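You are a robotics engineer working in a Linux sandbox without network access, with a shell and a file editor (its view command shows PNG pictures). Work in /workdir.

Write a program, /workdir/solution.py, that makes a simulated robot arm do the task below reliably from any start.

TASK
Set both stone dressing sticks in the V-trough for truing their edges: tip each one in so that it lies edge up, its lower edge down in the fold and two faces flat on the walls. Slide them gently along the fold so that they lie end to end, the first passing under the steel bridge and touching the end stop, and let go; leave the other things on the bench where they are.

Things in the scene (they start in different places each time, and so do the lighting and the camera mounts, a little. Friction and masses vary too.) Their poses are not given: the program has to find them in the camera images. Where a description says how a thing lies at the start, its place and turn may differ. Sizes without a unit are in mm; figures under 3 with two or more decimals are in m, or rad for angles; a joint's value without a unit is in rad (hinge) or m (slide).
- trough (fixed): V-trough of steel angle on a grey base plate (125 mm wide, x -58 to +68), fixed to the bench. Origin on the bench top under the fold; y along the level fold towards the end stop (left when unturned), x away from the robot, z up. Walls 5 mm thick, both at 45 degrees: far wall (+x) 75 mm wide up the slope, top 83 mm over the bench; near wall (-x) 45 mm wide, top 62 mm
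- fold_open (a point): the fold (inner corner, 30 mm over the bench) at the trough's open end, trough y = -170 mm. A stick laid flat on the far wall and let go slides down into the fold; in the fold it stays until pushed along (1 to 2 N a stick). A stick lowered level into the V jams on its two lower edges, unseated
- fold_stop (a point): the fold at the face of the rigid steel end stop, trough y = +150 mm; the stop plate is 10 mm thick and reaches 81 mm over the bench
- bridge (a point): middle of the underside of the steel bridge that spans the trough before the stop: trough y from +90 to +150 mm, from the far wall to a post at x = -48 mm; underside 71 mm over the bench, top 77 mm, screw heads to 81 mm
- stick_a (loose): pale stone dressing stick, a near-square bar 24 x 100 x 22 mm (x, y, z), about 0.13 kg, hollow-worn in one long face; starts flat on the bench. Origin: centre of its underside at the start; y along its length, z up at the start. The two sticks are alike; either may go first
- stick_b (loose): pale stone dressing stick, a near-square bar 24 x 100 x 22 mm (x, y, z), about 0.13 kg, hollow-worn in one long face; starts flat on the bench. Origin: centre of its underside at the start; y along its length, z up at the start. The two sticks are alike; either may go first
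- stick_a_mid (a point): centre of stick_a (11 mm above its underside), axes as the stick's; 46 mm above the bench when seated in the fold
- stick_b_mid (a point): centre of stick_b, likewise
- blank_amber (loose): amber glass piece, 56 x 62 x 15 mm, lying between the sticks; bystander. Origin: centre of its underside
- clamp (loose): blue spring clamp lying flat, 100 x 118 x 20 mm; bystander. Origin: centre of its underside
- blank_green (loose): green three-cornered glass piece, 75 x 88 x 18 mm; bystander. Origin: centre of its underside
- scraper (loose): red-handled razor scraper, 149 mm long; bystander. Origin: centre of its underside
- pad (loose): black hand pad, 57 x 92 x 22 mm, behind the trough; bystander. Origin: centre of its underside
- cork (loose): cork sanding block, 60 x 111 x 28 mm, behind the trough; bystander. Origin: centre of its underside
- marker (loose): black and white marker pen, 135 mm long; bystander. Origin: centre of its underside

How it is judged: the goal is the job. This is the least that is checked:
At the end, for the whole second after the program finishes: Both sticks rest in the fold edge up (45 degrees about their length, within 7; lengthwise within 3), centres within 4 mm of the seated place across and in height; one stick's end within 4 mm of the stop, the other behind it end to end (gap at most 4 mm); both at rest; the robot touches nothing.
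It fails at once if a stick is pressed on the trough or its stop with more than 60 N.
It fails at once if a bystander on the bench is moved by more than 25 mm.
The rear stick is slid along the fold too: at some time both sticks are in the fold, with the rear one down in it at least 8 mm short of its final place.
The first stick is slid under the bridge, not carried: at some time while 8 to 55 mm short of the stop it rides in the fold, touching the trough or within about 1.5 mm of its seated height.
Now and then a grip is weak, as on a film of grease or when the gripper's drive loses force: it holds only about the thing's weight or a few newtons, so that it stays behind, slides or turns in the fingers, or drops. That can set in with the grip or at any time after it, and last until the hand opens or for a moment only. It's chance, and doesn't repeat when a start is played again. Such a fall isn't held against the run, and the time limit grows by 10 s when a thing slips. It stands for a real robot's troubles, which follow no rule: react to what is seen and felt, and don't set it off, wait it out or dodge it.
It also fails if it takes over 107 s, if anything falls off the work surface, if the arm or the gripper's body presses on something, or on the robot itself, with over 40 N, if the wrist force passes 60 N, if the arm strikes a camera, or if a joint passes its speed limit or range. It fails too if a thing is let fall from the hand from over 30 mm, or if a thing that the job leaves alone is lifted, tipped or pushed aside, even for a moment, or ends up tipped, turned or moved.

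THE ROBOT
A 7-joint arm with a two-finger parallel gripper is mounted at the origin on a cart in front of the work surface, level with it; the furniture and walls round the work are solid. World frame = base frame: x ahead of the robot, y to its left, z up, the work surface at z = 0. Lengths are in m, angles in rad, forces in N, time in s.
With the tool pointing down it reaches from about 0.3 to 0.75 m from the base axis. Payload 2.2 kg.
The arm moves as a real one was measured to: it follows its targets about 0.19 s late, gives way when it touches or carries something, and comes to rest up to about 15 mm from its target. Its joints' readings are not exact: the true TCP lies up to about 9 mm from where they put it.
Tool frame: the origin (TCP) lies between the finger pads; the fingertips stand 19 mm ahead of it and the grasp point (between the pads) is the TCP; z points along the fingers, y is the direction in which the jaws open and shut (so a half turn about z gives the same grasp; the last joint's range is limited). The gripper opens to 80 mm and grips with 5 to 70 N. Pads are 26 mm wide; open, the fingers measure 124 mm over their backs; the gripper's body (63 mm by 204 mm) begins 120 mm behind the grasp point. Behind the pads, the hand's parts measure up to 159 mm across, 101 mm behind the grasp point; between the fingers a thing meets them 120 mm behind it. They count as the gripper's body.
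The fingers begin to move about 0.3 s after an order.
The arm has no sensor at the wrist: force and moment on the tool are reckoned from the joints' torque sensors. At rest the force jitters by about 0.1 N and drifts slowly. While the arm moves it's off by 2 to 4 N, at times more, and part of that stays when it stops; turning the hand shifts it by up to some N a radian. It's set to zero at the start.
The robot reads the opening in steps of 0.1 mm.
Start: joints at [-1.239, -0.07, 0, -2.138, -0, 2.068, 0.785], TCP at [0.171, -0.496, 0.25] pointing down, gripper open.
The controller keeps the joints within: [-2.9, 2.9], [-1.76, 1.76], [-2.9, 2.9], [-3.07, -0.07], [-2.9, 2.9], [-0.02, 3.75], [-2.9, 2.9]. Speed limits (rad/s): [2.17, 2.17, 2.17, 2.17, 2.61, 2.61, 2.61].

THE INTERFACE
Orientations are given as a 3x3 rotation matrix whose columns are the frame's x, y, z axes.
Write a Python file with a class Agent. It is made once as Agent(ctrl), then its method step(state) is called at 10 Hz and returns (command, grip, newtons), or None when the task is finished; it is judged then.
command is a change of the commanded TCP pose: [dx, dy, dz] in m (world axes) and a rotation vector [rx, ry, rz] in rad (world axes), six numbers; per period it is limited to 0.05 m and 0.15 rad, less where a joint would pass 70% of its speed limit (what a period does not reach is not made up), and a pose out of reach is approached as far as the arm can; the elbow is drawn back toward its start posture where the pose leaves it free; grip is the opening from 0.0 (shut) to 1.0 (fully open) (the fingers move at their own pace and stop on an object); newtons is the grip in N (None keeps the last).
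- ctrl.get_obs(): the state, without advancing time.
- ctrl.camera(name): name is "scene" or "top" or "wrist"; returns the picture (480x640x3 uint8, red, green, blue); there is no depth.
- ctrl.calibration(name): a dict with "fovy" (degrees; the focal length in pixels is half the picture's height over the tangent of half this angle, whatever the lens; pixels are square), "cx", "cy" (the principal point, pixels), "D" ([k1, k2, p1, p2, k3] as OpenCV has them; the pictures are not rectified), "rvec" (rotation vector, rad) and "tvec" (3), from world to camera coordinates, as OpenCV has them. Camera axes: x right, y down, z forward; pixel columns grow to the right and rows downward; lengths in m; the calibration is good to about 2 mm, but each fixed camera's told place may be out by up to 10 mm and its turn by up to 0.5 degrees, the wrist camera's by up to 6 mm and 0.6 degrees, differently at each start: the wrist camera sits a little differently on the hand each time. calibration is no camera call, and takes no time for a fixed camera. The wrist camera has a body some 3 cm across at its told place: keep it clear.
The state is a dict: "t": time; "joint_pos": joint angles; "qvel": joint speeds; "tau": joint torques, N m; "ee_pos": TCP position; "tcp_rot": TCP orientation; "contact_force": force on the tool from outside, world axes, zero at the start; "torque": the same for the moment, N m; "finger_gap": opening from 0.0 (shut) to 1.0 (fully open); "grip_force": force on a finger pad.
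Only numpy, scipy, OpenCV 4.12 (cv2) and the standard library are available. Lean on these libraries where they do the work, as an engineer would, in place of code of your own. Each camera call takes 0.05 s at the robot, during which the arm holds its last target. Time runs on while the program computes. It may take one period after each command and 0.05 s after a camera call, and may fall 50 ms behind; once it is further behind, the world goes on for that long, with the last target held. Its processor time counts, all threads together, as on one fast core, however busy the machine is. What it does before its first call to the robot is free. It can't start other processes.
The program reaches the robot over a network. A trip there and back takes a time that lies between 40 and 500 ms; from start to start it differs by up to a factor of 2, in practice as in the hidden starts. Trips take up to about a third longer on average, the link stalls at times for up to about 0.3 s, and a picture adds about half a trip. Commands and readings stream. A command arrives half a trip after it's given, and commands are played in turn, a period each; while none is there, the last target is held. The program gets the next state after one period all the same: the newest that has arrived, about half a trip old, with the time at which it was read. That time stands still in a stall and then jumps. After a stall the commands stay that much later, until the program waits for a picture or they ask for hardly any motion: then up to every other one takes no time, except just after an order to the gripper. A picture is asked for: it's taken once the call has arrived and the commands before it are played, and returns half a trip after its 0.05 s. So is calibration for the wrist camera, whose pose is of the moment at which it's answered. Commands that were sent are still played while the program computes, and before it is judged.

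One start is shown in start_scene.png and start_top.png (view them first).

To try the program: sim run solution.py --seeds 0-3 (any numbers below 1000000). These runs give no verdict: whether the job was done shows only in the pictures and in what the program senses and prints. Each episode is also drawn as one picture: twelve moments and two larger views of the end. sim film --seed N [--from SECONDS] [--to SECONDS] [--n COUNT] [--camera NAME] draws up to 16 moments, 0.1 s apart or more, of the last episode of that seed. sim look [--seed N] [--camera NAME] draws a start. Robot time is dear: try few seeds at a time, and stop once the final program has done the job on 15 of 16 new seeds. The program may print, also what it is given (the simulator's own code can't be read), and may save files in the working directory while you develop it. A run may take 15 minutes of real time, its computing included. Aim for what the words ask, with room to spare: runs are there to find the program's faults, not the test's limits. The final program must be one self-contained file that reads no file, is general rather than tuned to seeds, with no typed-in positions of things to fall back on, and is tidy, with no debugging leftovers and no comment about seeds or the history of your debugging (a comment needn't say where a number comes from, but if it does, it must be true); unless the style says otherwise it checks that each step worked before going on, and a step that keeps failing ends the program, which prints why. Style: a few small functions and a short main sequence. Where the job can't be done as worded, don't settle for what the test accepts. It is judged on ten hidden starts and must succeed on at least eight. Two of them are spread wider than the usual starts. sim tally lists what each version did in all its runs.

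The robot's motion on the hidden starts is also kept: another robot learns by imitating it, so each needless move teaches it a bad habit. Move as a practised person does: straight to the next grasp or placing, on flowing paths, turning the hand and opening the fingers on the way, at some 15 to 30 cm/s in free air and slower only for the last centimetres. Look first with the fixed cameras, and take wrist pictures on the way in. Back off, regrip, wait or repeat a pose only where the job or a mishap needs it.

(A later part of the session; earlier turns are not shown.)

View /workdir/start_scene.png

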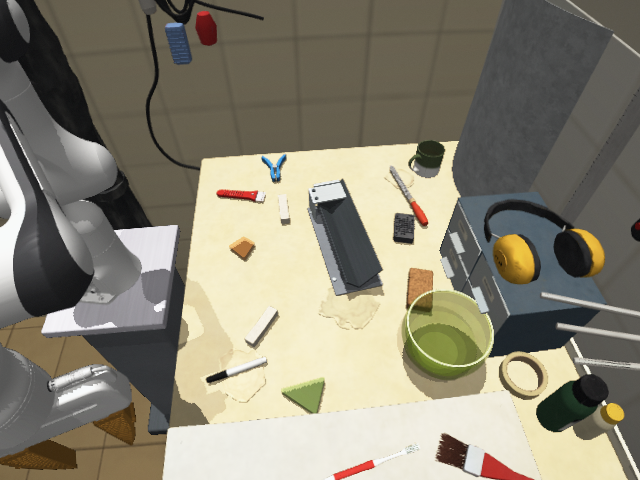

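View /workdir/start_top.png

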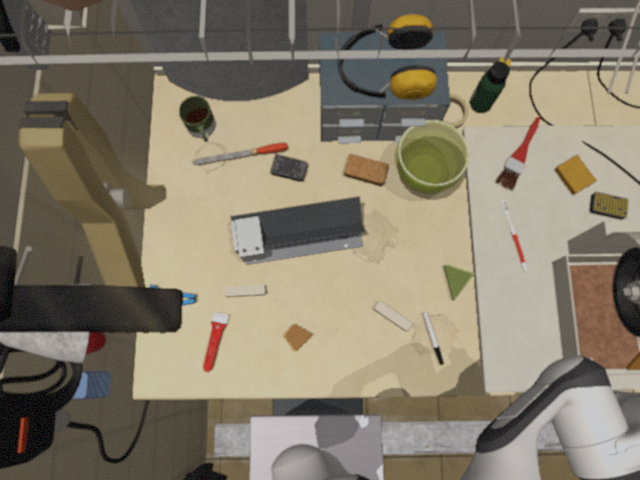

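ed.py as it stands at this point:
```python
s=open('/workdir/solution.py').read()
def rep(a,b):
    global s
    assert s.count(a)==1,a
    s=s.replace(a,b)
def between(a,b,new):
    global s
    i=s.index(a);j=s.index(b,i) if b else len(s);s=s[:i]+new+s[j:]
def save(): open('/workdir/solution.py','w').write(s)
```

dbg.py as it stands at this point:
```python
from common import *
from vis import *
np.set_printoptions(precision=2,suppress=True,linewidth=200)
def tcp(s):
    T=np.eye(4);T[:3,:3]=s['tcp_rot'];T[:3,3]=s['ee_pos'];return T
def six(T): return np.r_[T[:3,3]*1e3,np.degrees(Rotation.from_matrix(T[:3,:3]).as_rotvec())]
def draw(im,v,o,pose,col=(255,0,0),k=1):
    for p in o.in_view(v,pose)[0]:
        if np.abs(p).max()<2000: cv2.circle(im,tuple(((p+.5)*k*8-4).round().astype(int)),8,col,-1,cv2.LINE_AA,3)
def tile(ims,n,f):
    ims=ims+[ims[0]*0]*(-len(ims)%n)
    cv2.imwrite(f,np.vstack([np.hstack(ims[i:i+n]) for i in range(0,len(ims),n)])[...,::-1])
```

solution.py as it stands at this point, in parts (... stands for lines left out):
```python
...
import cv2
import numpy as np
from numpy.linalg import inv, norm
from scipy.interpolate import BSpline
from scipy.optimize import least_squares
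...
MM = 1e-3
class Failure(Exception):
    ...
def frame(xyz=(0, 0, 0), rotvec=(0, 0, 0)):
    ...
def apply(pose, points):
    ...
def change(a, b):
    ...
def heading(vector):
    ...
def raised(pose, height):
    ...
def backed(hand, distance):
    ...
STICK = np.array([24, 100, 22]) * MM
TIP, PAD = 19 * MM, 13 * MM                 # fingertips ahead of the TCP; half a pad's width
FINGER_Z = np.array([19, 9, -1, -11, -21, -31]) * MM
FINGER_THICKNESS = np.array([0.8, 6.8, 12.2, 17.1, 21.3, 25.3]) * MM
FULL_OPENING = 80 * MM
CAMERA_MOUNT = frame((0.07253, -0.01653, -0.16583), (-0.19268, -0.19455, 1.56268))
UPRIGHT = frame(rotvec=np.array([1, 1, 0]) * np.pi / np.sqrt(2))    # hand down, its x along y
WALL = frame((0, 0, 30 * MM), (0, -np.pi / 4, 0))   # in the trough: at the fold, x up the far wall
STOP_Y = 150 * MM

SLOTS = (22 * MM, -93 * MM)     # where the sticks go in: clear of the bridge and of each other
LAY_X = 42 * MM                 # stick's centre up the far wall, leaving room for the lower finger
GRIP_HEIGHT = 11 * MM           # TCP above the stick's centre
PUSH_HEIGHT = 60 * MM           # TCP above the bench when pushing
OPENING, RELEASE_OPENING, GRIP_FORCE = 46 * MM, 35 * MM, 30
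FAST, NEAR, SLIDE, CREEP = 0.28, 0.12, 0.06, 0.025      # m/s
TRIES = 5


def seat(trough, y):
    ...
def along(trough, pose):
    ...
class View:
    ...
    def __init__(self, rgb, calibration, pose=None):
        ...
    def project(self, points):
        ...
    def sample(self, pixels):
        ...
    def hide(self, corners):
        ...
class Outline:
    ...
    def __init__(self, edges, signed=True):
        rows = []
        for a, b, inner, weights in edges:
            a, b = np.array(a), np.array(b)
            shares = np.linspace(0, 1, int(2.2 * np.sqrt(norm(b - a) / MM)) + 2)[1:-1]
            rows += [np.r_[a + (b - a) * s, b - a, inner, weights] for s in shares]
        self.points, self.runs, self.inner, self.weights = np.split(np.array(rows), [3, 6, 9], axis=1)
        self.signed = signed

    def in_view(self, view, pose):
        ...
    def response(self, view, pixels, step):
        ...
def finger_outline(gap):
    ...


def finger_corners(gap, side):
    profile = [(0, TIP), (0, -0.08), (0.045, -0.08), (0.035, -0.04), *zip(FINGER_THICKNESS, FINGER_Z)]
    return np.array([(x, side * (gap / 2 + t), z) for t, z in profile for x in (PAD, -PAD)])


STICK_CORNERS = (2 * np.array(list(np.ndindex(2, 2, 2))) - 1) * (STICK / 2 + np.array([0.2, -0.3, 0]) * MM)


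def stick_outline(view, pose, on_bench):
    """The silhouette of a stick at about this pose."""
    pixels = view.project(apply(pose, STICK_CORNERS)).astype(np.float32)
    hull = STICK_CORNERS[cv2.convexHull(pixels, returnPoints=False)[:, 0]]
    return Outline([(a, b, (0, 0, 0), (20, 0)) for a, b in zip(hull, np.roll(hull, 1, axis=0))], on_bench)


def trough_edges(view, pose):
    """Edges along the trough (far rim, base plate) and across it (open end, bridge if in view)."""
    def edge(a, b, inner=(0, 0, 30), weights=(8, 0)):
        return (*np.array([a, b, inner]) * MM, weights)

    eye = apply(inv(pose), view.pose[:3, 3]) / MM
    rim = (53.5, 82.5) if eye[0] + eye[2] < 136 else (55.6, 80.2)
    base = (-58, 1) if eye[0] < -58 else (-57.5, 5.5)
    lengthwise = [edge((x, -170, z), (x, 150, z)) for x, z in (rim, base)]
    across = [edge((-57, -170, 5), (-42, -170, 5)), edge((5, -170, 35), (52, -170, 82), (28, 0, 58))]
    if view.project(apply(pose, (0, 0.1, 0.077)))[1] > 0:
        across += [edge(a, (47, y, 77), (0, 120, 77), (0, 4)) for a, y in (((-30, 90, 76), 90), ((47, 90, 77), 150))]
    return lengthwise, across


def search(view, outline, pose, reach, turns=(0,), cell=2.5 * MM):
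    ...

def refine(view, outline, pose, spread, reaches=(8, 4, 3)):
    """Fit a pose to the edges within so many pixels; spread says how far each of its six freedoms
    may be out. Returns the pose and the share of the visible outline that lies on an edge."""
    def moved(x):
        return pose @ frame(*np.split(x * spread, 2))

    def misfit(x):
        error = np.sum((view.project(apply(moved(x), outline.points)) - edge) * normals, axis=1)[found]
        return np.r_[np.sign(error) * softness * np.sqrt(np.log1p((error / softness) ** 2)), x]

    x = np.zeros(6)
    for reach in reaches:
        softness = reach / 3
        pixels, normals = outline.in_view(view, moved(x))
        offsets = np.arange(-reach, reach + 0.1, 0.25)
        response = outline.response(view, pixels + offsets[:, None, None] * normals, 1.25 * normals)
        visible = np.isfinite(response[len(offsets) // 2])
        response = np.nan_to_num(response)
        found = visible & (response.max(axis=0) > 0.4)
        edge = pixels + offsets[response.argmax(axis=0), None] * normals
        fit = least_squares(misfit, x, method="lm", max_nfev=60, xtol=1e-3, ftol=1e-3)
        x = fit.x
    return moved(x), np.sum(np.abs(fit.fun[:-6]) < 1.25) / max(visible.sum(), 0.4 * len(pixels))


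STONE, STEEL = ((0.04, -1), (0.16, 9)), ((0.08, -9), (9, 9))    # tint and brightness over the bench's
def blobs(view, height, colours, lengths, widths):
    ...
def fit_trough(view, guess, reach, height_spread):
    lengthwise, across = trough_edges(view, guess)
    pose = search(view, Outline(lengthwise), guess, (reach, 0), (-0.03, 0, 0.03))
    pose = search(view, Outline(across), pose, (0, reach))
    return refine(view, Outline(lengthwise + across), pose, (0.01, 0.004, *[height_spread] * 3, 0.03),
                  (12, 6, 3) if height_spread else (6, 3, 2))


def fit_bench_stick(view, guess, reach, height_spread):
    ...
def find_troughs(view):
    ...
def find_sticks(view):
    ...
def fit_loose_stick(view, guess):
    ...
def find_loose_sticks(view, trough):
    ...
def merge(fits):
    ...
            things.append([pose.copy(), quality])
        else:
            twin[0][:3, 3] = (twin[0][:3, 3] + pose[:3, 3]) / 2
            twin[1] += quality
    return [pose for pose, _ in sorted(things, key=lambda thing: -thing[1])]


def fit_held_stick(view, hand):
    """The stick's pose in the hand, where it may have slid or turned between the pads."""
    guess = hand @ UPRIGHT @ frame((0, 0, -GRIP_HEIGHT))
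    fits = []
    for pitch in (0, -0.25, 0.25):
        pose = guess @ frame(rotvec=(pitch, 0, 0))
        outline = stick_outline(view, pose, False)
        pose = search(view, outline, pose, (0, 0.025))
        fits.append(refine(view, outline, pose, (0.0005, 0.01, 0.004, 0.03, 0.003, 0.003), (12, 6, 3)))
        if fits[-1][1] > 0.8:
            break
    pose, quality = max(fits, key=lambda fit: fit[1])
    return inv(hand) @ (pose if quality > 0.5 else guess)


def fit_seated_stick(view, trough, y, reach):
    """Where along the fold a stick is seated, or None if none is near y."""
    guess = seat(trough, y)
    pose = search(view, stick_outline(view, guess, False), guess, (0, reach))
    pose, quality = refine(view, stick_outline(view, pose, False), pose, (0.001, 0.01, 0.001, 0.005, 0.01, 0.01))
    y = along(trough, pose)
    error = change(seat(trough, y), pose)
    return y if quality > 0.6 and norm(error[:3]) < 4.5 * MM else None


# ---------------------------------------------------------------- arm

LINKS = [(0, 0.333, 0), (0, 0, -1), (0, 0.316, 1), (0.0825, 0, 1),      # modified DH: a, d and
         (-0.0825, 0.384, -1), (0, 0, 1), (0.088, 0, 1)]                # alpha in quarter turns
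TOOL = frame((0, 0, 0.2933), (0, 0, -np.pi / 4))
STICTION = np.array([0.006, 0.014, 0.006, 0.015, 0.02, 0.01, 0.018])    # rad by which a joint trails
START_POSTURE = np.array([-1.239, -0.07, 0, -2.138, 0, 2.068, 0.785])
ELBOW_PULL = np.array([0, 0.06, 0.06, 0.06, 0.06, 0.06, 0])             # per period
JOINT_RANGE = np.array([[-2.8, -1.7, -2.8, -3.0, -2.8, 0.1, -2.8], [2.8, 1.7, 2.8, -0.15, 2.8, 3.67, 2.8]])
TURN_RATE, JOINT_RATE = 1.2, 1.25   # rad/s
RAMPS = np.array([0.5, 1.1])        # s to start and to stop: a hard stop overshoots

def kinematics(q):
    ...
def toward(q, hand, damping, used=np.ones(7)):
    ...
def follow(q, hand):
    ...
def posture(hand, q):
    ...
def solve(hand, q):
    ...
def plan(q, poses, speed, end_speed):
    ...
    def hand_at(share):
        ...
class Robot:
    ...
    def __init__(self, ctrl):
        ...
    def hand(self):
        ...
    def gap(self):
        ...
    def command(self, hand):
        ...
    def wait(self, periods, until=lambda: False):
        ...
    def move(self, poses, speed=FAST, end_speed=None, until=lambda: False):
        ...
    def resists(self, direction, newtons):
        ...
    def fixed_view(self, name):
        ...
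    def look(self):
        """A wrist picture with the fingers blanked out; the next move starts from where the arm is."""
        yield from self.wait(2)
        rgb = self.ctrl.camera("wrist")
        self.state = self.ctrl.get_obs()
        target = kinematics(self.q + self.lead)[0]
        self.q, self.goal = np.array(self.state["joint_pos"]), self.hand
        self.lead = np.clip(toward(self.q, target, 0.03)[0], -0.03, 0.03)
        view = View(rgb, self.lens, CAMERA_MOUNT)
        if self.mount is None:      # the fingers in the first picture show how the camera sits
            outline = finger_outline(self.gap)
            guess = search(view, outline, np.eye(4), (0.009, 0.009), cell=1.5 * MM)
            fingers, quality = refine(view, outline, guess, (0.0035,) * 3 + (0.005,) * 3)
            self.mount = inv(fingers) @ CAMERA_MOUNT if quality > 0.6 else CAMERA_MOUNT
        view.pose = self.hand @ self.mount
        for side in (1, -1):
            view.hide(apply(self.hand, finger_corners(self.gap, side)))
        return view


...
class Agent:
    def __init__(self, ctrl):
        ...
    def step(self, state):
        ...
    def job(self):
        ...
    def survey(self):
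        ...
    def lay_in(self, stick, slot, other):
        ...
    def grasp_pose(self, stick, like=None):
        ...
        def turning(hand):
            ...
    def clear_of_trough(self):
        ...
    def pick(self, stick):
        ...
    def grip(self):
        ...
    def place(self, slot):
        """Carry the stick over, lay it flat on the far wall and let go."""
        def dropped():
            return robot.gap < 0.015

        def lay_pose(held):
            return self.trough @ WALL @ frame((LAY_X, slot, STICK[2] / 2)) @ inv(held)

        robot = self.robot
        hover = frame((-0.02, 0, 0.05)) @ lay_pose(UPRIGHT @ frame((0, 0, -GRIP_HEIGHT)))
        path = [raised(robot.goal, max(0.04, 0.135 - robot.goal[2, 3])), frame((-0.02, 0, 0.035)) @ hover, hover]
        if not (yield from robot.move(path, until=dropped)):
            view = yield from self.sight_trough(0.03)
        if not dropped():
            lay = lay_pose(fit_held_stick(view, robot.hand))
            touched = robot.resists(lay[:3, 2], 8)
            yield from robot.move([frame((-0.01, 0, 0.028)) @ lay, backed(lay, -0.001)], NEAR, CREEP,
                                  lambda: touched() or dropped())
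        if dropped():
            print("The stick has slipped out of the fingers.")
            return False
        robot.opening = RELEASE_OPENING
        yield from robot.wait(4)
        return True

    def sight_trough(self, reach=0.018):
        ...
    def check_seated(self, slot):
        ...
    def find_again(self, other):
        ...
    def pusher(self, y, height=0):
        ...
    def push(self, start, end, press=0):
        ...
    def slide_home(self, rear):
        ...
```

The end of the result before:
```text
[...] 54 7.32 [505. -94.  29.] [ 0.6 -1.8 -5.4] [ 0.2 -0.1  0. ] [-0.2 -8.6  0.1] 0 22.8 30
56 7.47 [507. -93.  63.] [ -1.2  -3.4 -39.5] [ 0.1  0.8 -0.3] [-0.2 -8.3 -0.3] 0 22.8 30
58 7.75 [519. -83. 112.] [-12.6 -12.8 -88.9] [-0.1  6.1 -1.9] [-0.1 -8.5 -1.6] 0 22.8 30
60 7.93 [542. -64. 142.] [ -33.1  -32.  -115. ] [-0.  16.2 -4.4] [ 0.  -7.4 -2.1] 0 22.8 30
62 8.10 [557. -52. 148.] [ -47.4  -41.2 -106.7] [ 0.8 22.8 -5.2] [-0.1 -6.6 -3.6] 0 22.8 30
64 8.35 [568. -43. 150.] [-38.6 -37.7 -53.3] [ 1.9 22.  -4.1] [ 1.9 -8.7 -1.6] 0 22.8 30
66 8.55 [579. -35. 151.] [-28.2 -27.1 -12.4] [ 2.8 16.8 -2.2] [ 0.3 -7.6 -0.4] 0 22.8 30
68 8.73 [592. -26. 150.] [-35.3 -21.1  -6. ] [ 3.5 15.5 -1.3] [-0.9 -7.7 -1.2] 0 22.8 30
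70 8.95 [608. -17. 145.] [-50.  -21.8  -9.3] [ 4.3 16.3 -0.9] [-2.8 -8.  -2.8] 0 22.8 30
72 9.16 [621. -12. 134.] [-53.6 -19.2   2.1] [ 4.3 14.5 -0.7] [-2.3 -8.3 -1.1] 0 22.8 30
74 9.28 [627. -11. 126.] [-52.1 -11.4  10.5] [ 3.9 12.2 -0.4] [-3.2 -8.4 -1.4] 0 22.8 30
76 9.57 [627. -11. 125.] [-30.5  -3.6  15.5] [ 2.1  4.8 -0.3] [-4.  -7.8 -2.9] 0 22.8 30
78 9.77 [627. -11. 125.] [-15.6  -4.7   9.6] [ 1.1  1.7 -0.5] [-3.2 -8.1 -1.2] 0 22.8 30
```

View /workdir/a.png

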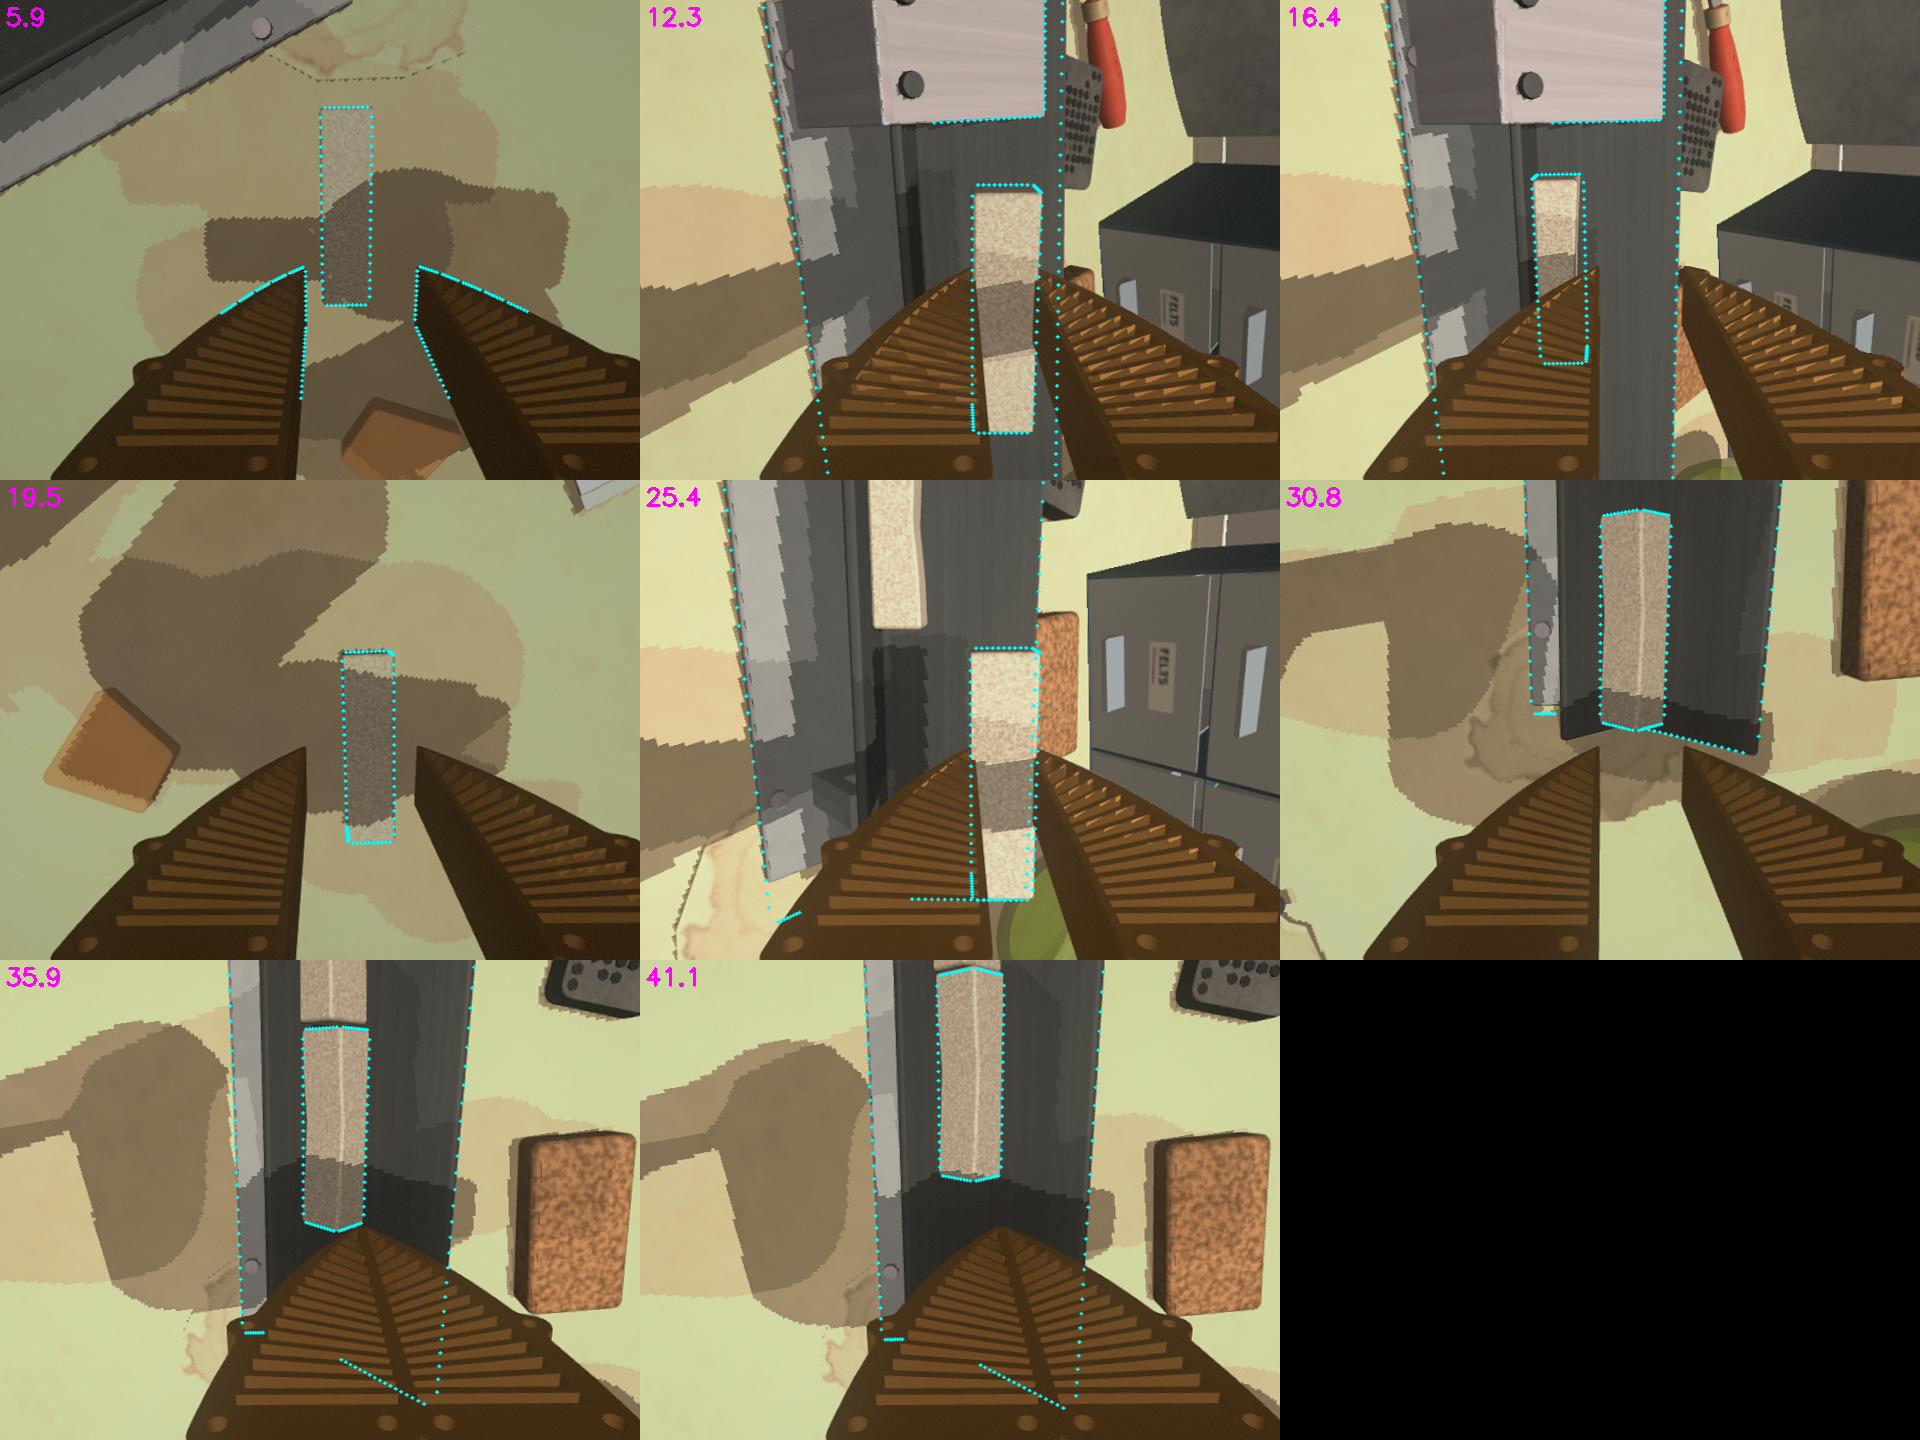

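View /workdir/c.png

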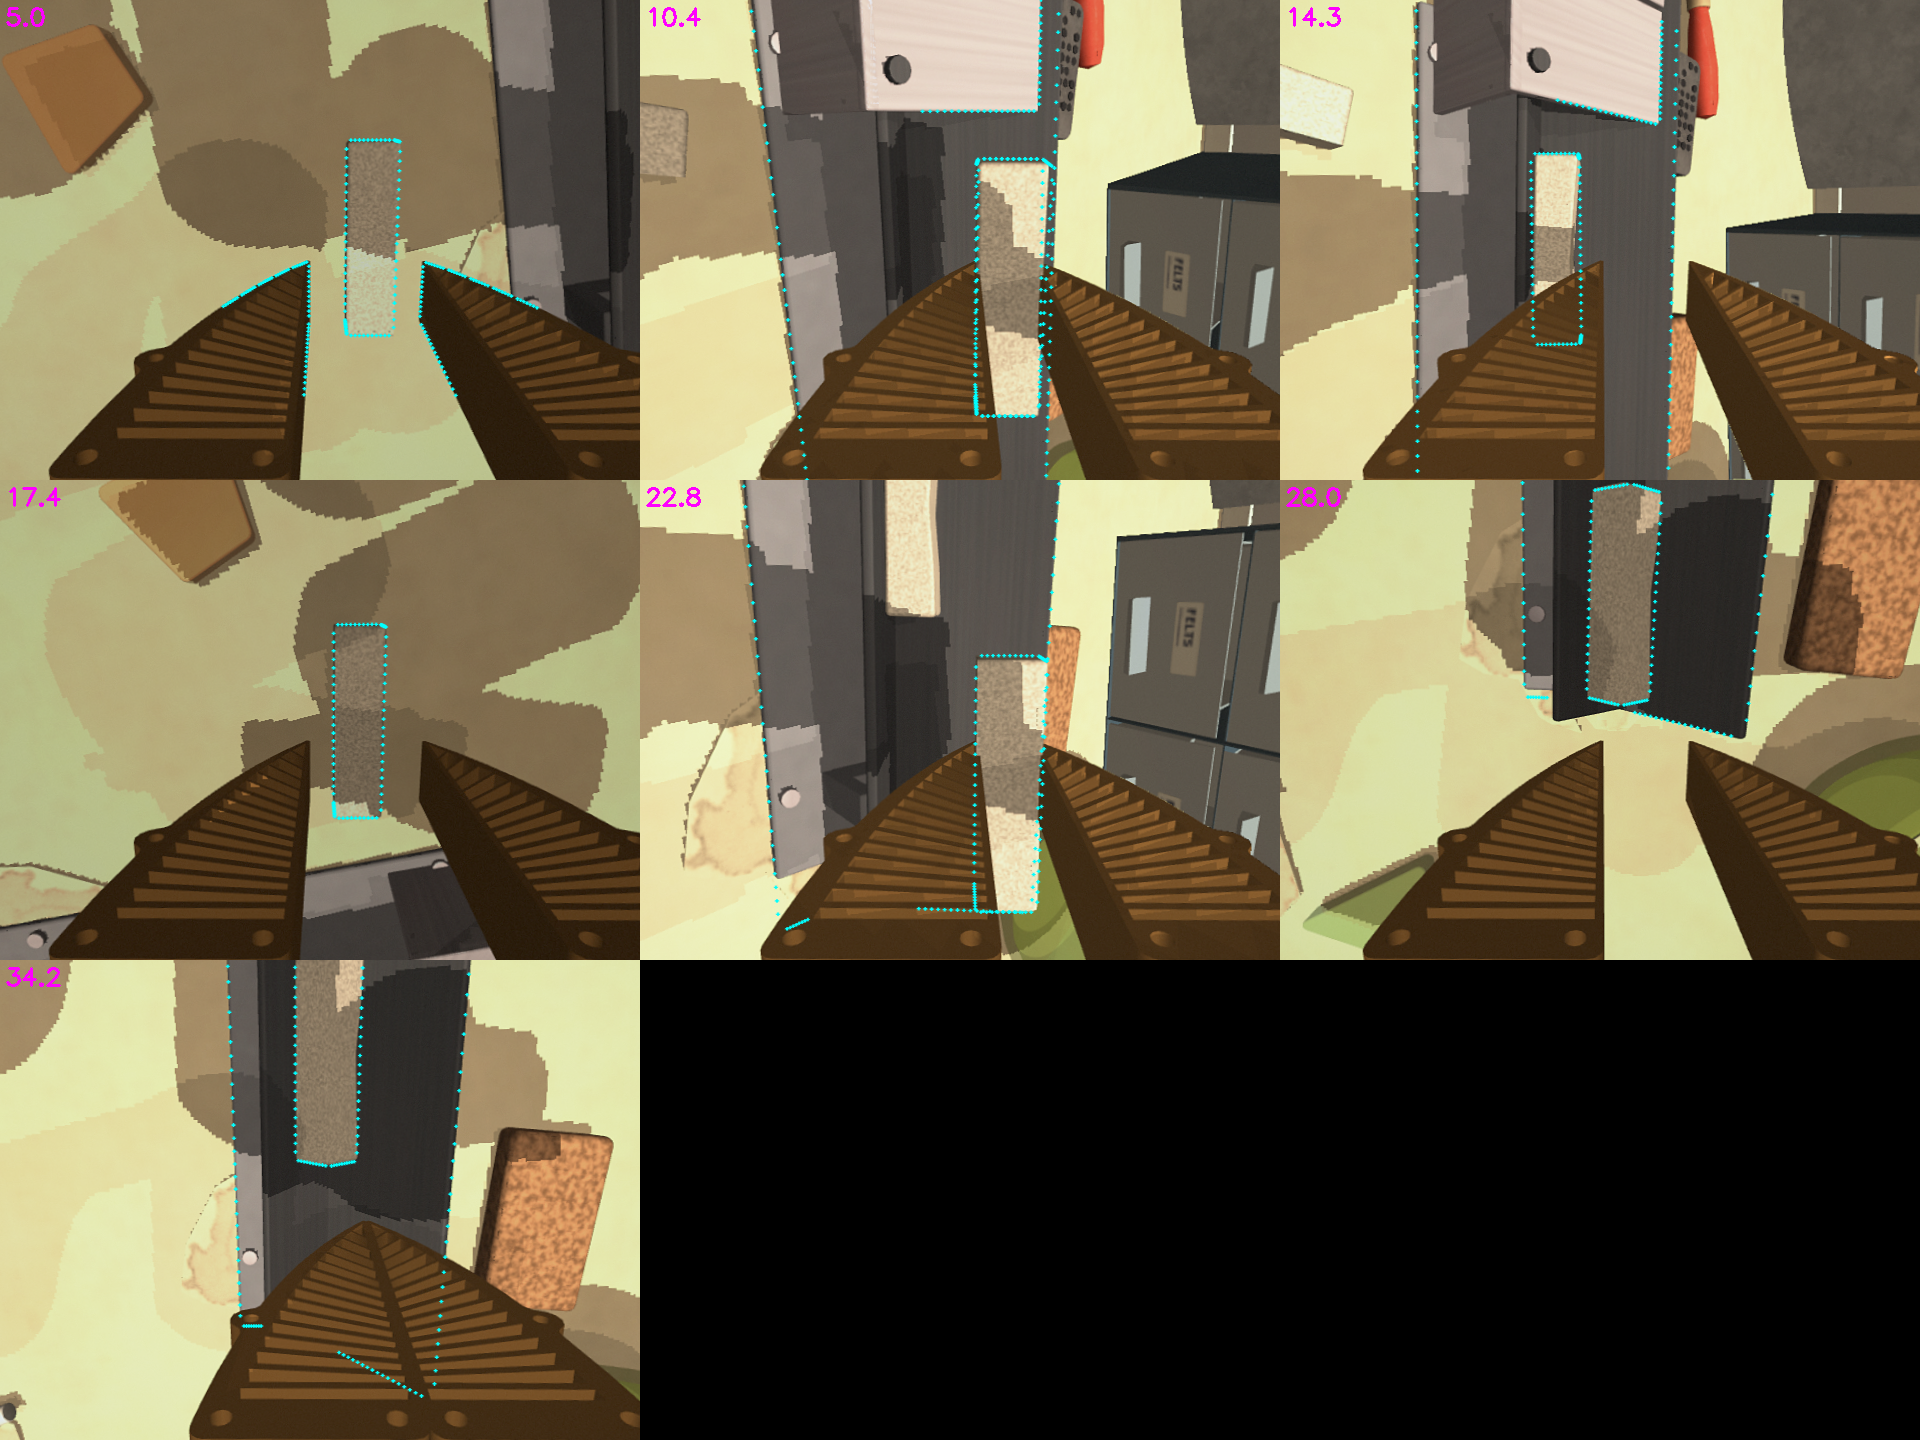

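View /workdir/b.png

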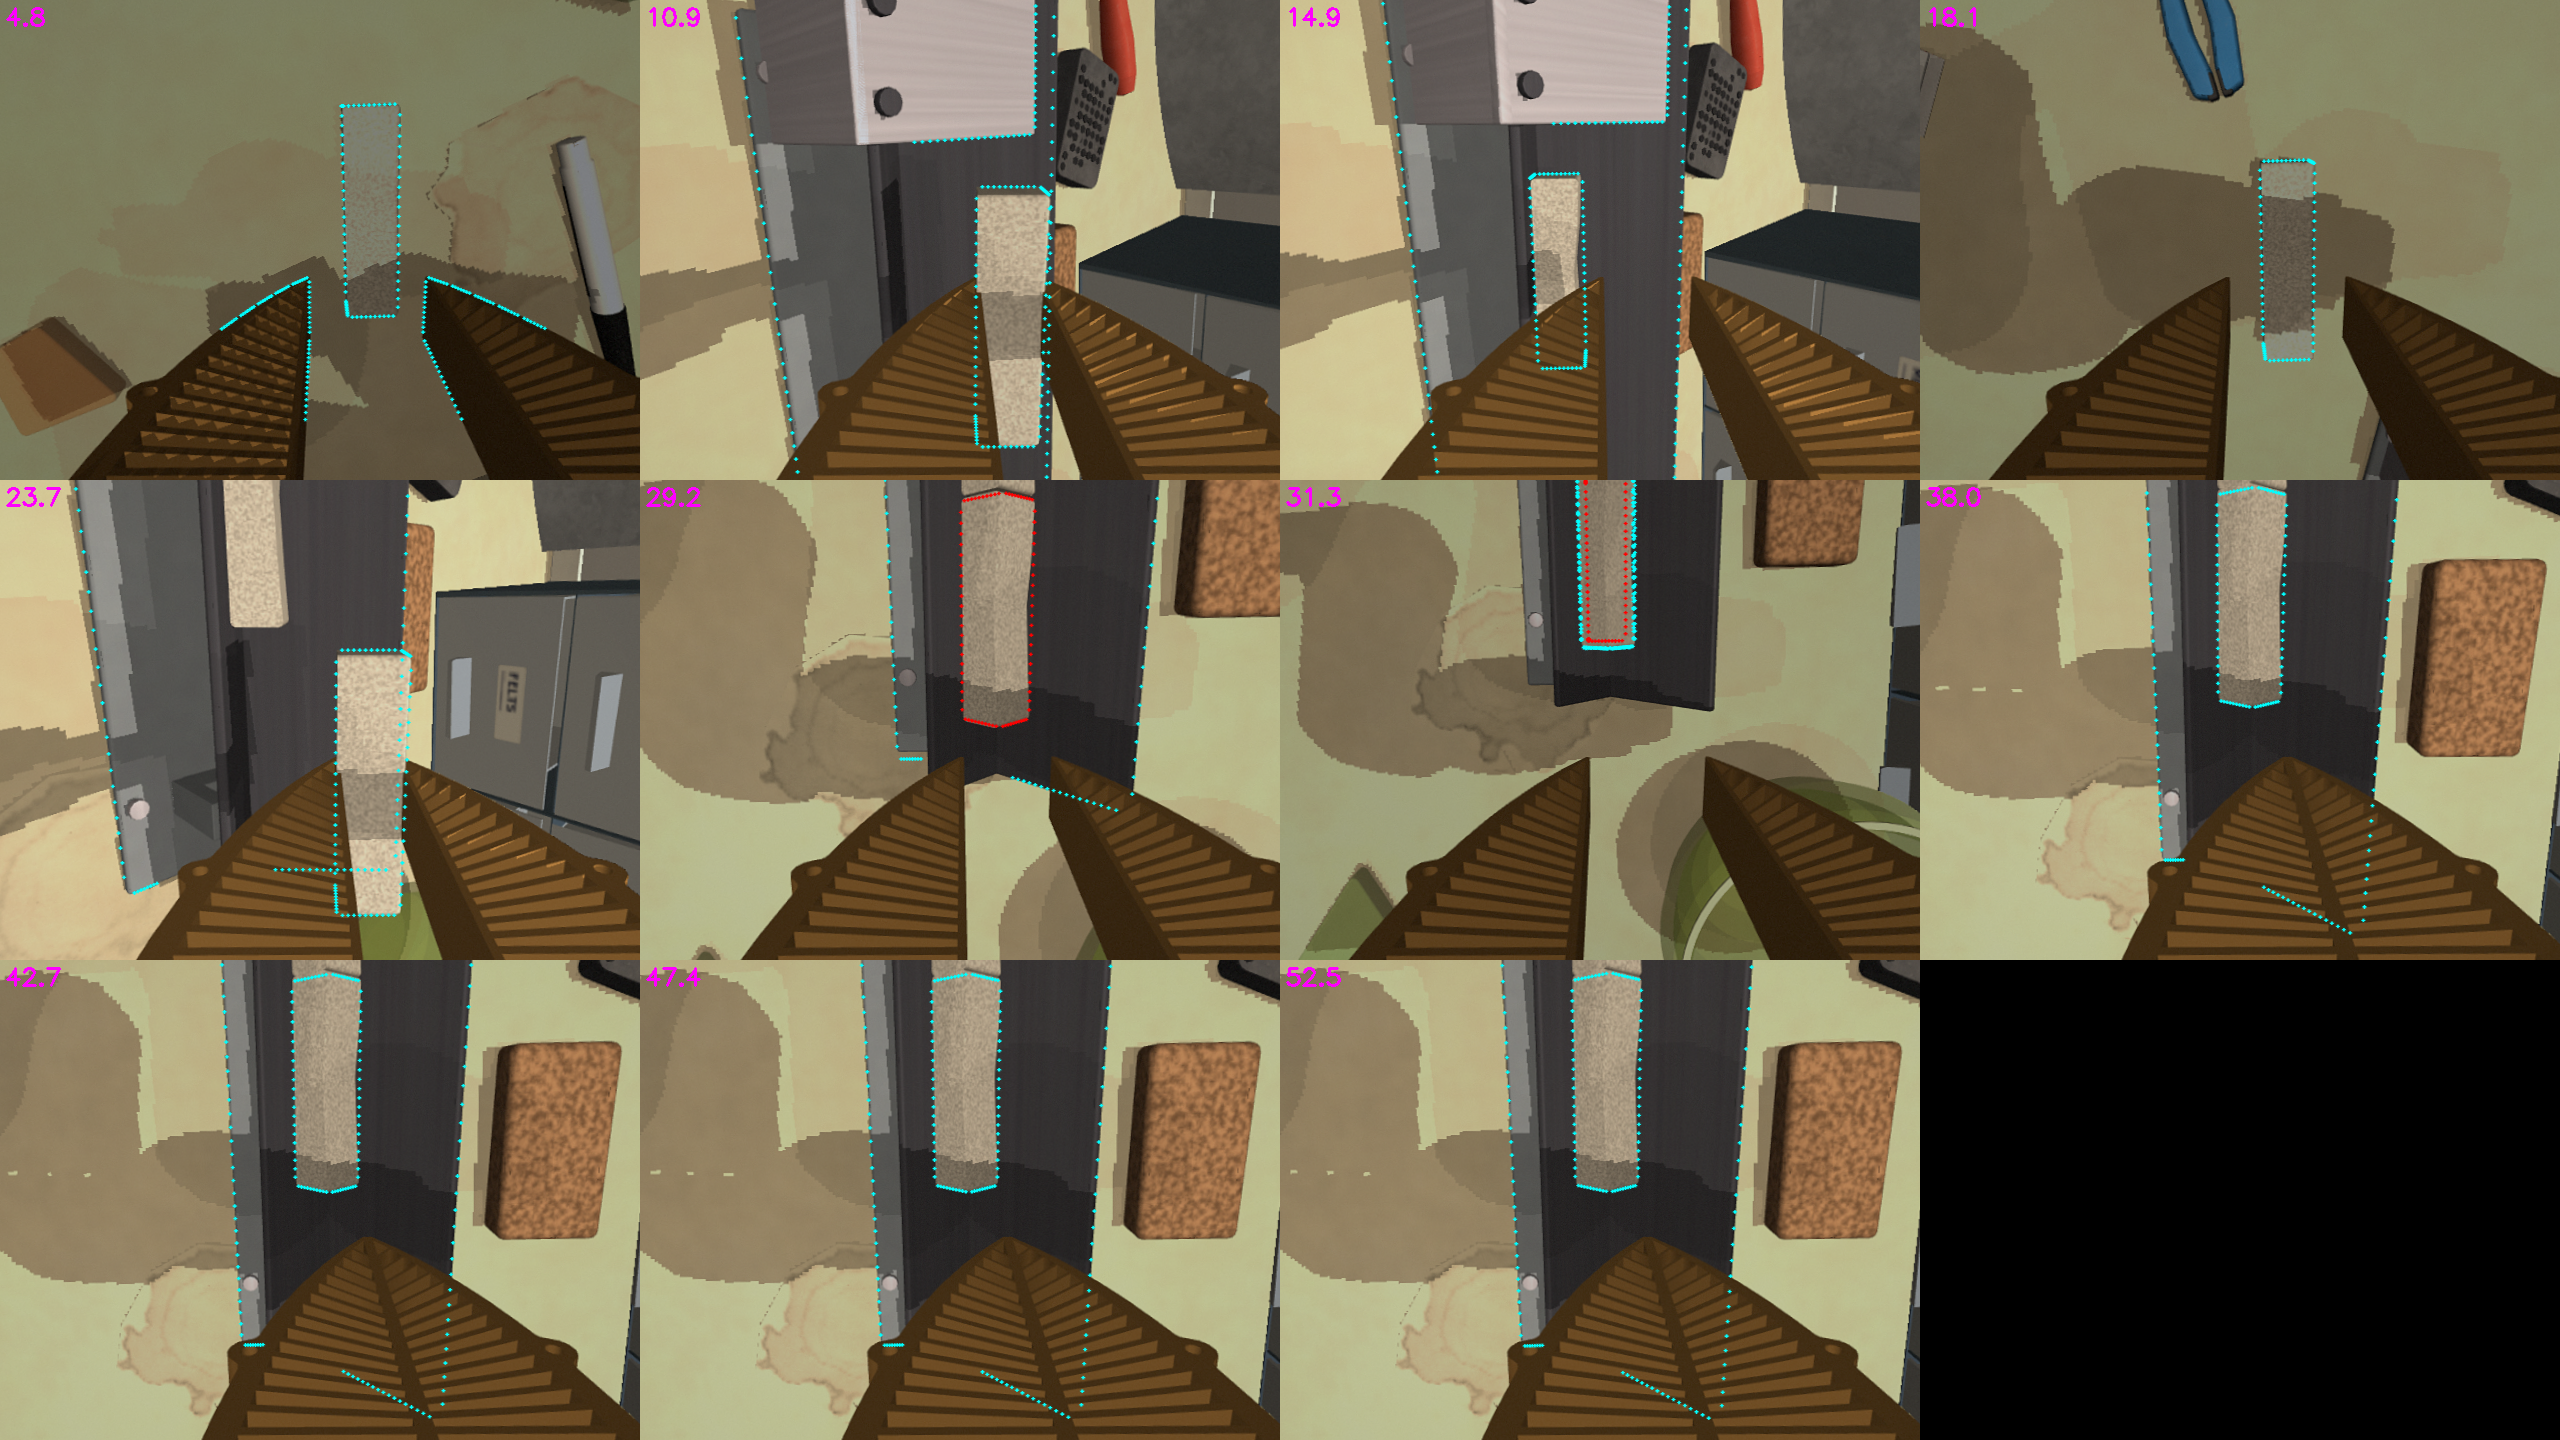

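```bash
cd /workdir; export OMP_NUM_THREADS=1; python3 - <<'E'
from ed import *
rep("self.lead = np.clip(toward(self.q, target, 0.03)[0], -0.03, 0.03)","self.lead += 0.3 * np.clip(toward(self.q, target, 0.03)[0] - self.lead, -STICTION, STICTION)")
rep("[0.006, 0.014, 0.006, 0.015, 0.02, 0.01, 0.018]","[0.005, 0.011, 0.005, 0.012, 0.016, 0.01, 0.015]")
between("STICK_CORNERS =","def stick_outline",'''BEVELLED = np.array([(12.2, 49.7, 9.8), (11, 49.7, 11)]) * MM
STICK_CORNERS = np.concatenate([(2 * np.array(signs) - 1) * BEVELLED for signs in np.ndindex(2, 2, 2)])


''')
rep("shares = np.linspace(0, 1, int(2.2 * np.sqrt(norm(b - a) / MM)) + 2)[1:-1]","shares = np.linspace(0, 1, int(2.5 * np.sqrt(norm(b - a) / MM)))[1:-1]")
between("    across = [edge((-57","    if view.project",'''    across = [edge((-57, -165, 5), (-42, -165, 5))]
    if eye[0] > -80:
        across += [edge((5, -170, 35), (52, -170, 82), (28, 0, 58))]
''')
rep("(0.01, 0.004, *[height_spread] * 3, 0.03)","(0.01, 0.004, height_spread, 3 * height_spread, height_spread, 0.03)")
rep("""        x = fit.x
    return moved(x), np.sum(np.abs(fit.fun[:-6]) < 1.25) /""","""        x = fit.x
    return moved(x), np.sum(np.abs(errors(x)) < 2) /""")
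rep('''    def misfit(x):
        error = np.sum((view.project(apply(moved(x), outline.points)) - edge) * normals, axis=1)[found]
        return''','''    def errors(x):
        return np.sum((view.project(apply(moved(x), outline.points)) - edge) * normals, axis=1)[found]

    def misfit(x):
        error = errors(x)
        return''')
rep('''        fit = least_squares(misfit, x, method="lm", max_nfev=60, xtol=1e-3, ftol=1e-3)
        x = fit.x
''','''        x = least_squares(misfit, x, method="lm", max_nfev=60, xtol=1e-3, ftol=1e-3).x
''')
between("def fit_held_stick","def fit_seated",'''def fit_held_stick(view, hand):
    """The stick's pose in the hand, where it may have slid between the pads."""
    guess = hand @ HELD
    outline = stick_outline(view, guess, False)
    pose, quality = refine(view, outline, search(view, outline, guess, (0, 0.03)),
                           (0.0003, 0.01, 0.003, 0.01, 0.002, 0.002), (12, 6, 3))
    return inv(hand) @ pose if quality > 0.5 else HELD


''')
rep("PUSH_HEIGHT = 60","HELD = UPRIGHT @ frame((0, 0, -GRIP_HEIGHT))    # the stick in the hand\nPUSH_HEIGHT = 63")
rep("hover = frame((-0.02, 0, 0.05)) @ lay_pose(UPRIGHT @ frame((0, 0, -GRIP_HEIGHT)))","hover = frame((-0.03, 0, 0.05)) @ lay_pose(HELD)")
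rep("frame((-0.01, 0, 0.028)) @ lay, backed(lay, -0.001)]","frame((-0.012, 0, 0.026)) @ lay, lay]")
save()
E
cat > t11.py <<'E'
from dbg import *
import solution as S,sys
np.set_printoptions(precision=1)
for f in sys.argv[1:]:
    R=pickle.load(open(f,'rb'));V=[S.View(*p[:2]) for p in R['pics'][:2]];T=S.merge([x for v in V for x in S.find_troughs(v)])[0];print(f,six(T),[round(float(q),2) for v in V for p,q in S.find_sticks(v)])
    for rgb,c,pose,st,fits in R['pics'][2:]:
        v=S.View(rgb,c,pose);h=tcp(st)
        for s in(1,-1): v.hide(apply(h,S.finger_corners(st['finger_gap']*.08,s)))
        if apply(inv(T),h[:3,3])[0]<-.06:
            r=S.fit_bench_stick(v,fits[-1][2],.02,.004) if fits else (T,0);print('  stick',six(r[0]),'%.2f'%r[1]);continue
        T,q=S.fit_trough(v,T,.03 if .02<st['finger_gap']*.08<.025 else .018,.004);print('  %.1f'%st['t'],six(T),'%.2f'%q,end=' ')
        o=S.refine;Q=[]
        def rf(*a): r=o(*a);Q.append(r);return r
        S.refine=rf
        if .02<st['finger_gap']*.08<.025: print('held',six(S.UPRIGHT@S.fit_held_stick(v,h)),'%.2f'%Q[-1][1])
        elif fits:
            y=S.along(T,fits[-1][2]);r=S.fit_seated_stick(v,T,y,.02);print('seat',r and round(r*1e3,1),six(inv(S.seat(T,y))@Q[-1][0]),'%.2f'%Q[-1][1])
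        S.refine=o
E
python3 t11.py d/r_612_82.pkl d/r_663_7.pkl d/r_638_-41.pkl d/r_682_2.pkl
```

```text
d/r_612_82.pkl [606.6  82.1   0.    0.    0.  -10.1] [1.0, 1.0, 1.0, 1.0]
  stick [ 464.5 -124.3   13.6    0.     0.    -1.8] 1.00
  10.7 [613.9  89.8   3.   -0.8   0.   -9.3] 0.86 held [-0.2  3.1 -8.7  0.4  0.   0.1] 1.00
  14.4 [613.8  93.2   3.8  -0.5  -0.   -9.2] 0.84 seat 12.6 [-1.4 -0.2 -0.3  0.1  0.2 -0.1] 0.76
  stick [472.7 141.6  14.7  -0.1   0.1  60.6] 1.00
  22.9 [613.2  94.6   4.4  -0.4  -0.   -9.1] 0.72 held [ -0.1   5.5 -13.7   0.1   0.    0.1] 0.98
  28.1 [613.7  82.2  -0.2  -0.8  -0.   -9.4] 1.00 seat -94.7 [ 3.3  0.   2.2 -0.   0.1  0.1] 0.92
  34.0 [612.2  81.9  -0.5  -1.   -0.   -9.4] 1.00 seat 1.7 [ 2.3  0.4  0.8  0.1 -0.   0. ] 0.75
d/r_663_7.pkl [648.9  18.3   0.    0.    0.  -10.3] [1.0, 1.0, 0.85, 0.95]
  stick [504.1 -79.1  12.5  -0.1  -0.   56.1] 1.00
  12.3 [669.1  16.4   2.7  -1.8   0.1  -8.6] 0.80 held [  0.4  -3.6 -12.    0.4   0.    0.1] 1.00
  16.4 [666.   19.1   1.4  -1.6   0.   -8.9] 0.88 seat 13.5 [-0.8 -0.  -0.2  0.1  0.1 -0.3] 0.71
  stick [441.3  96.1  11.4  -0.   -0.   57.3] 1.00
  25.4 [669.1  33.9   3.4  -2.3   0.1  -9.1] 0.69 held [ -0.3   3.3 -11.    0.1   0.    0.1] 0.94
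  30.8 [665.3  26.2  -4.1  -1.6  -0.   -8.8] 0.52 seat -132.1 [ 1.6 -0.   1.6 -0.   0.   0. ] 0.86
  35.9 [667.3  25.4  -2.3  -1.3  -0.   -8.8] 1.00 seat -44.2 [ 2.  -0.1  2.1 -0.   0.  -0. ] 0.89
  41.1 [666.6  25.   -2.5  -1.3  -0.   -8.8] 1.00 seat -15.7 [ 1.5  0.4  1.4 -0.  -0.  -0. ] 0.71
d/r_638_-41.pkl [630.1 -34.9   0.    0.    0.   -4.6] [1.0, 0.62, 1.0, 0.96, 0.96]
  stick [505.  -94.1  11.7  -0.1  -0.1 -13.1] 0.99
  10.4 [644.9 -31.1   3.2  -1.4  -0.   -4. ] 0.87 held [  0.2   4.1 -11.1  -0.    0.    0.1] 1.00
  14.3 [641.1 -28.9   1.3  -1.3  -0.1  -4.2] 0.89 seat 20.7 [-1.4 -0.  -0.9 -0.   0.7  1. ] 0.69
  stick [510.2  67.4  12.3  -0.    0.   75.2] 1.00
  22.8 [645.4  -9.1   2.9  -1.9  -0.1  -4.2] 0.85 held [ -0.1  -2.3 -10.2  -0.3   0.    0.1] 0.96
  28.0 [643.  -27.1  -3.5  -1.5  -0.2  -4.4] 0.51 seat None [-0.6  0.   4.9 -0.   0.1  0. ] 0.87
  34.2 [640.1 -27.4  -3.2  -1.2  -0.2  -4.2] 1.00 seat -12.8 [-1.9  0.4  3.3  0.   0.   0.1] 0.87
d/r_682_2.pkl [677.7  10.1   0.    0.    0.   -2.7] [1.0, 1.0, 1.0, 1.0]
  stick [ 379.9 -222.2   11.8   -0.     0.1   67.6] 1.00
  10.9 [686.6   9.2   4.4  -1.5  -0.   -1.9] 0.80 held [ -0.1  -1.6 -11.8   0.5   0.    0.1] 1.00
  14.9 [684.3  11.    2.6  -1.4  -0.1  -2. ] 0.85 seat 15.2 [-1.6  0.  -0.5  0.   0.4 -0.2] 0.67
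  stick [567.8 219.3  12.5   0.   -0.1   9.9] 1.00
  23.7 [682.5  13.9   3.5  -1.7  -0.1  -2.1] 0.85 held [-0.3  5.  -9.9  0.2  0.   0.1] 1.00
  29.2 [681.    3.8  -2.3  -1.5  -0.   -1.8] 1.00 seat -85.7 [-1.3  0.1  3.9 -0.   0.1 -0.1] 0.70
  31.3 [679.9  -1.7  -4.9  -1.6  -0.   -2.1] 1.00 seat -86.4 [-1.9 -0.1  3.   0.   0.   0.1] 0.92
  38.0 [682.3  -2.2  -1.3  -1.3  -0.   -2.1] 1.00 seat 2.1 [-1.9  0.2  3.5 -0.   0.1 -0.1] 0.67
  42.7 [682.3  -2.7  -1.4  -1.3  -0.   -2.1] 1.00 seat 2.5 [-1.7  0.3  3.6 -0.   0.  -0. ] 0.68
  47.4 [682.   -3.2  -1.3  -1.2  -0.   -2.1] 1.00 seat 2.9 [-1.8  0.1  3.4 -0.   0.  -0.1] 0.68
  52.5 [681.9  -3.7  -1.3  -1.2  -0.   -2.1] 1.00 seat 3.5 [-1.8  0.2  3.6 -0.   0.  -0. ] 0.67
```

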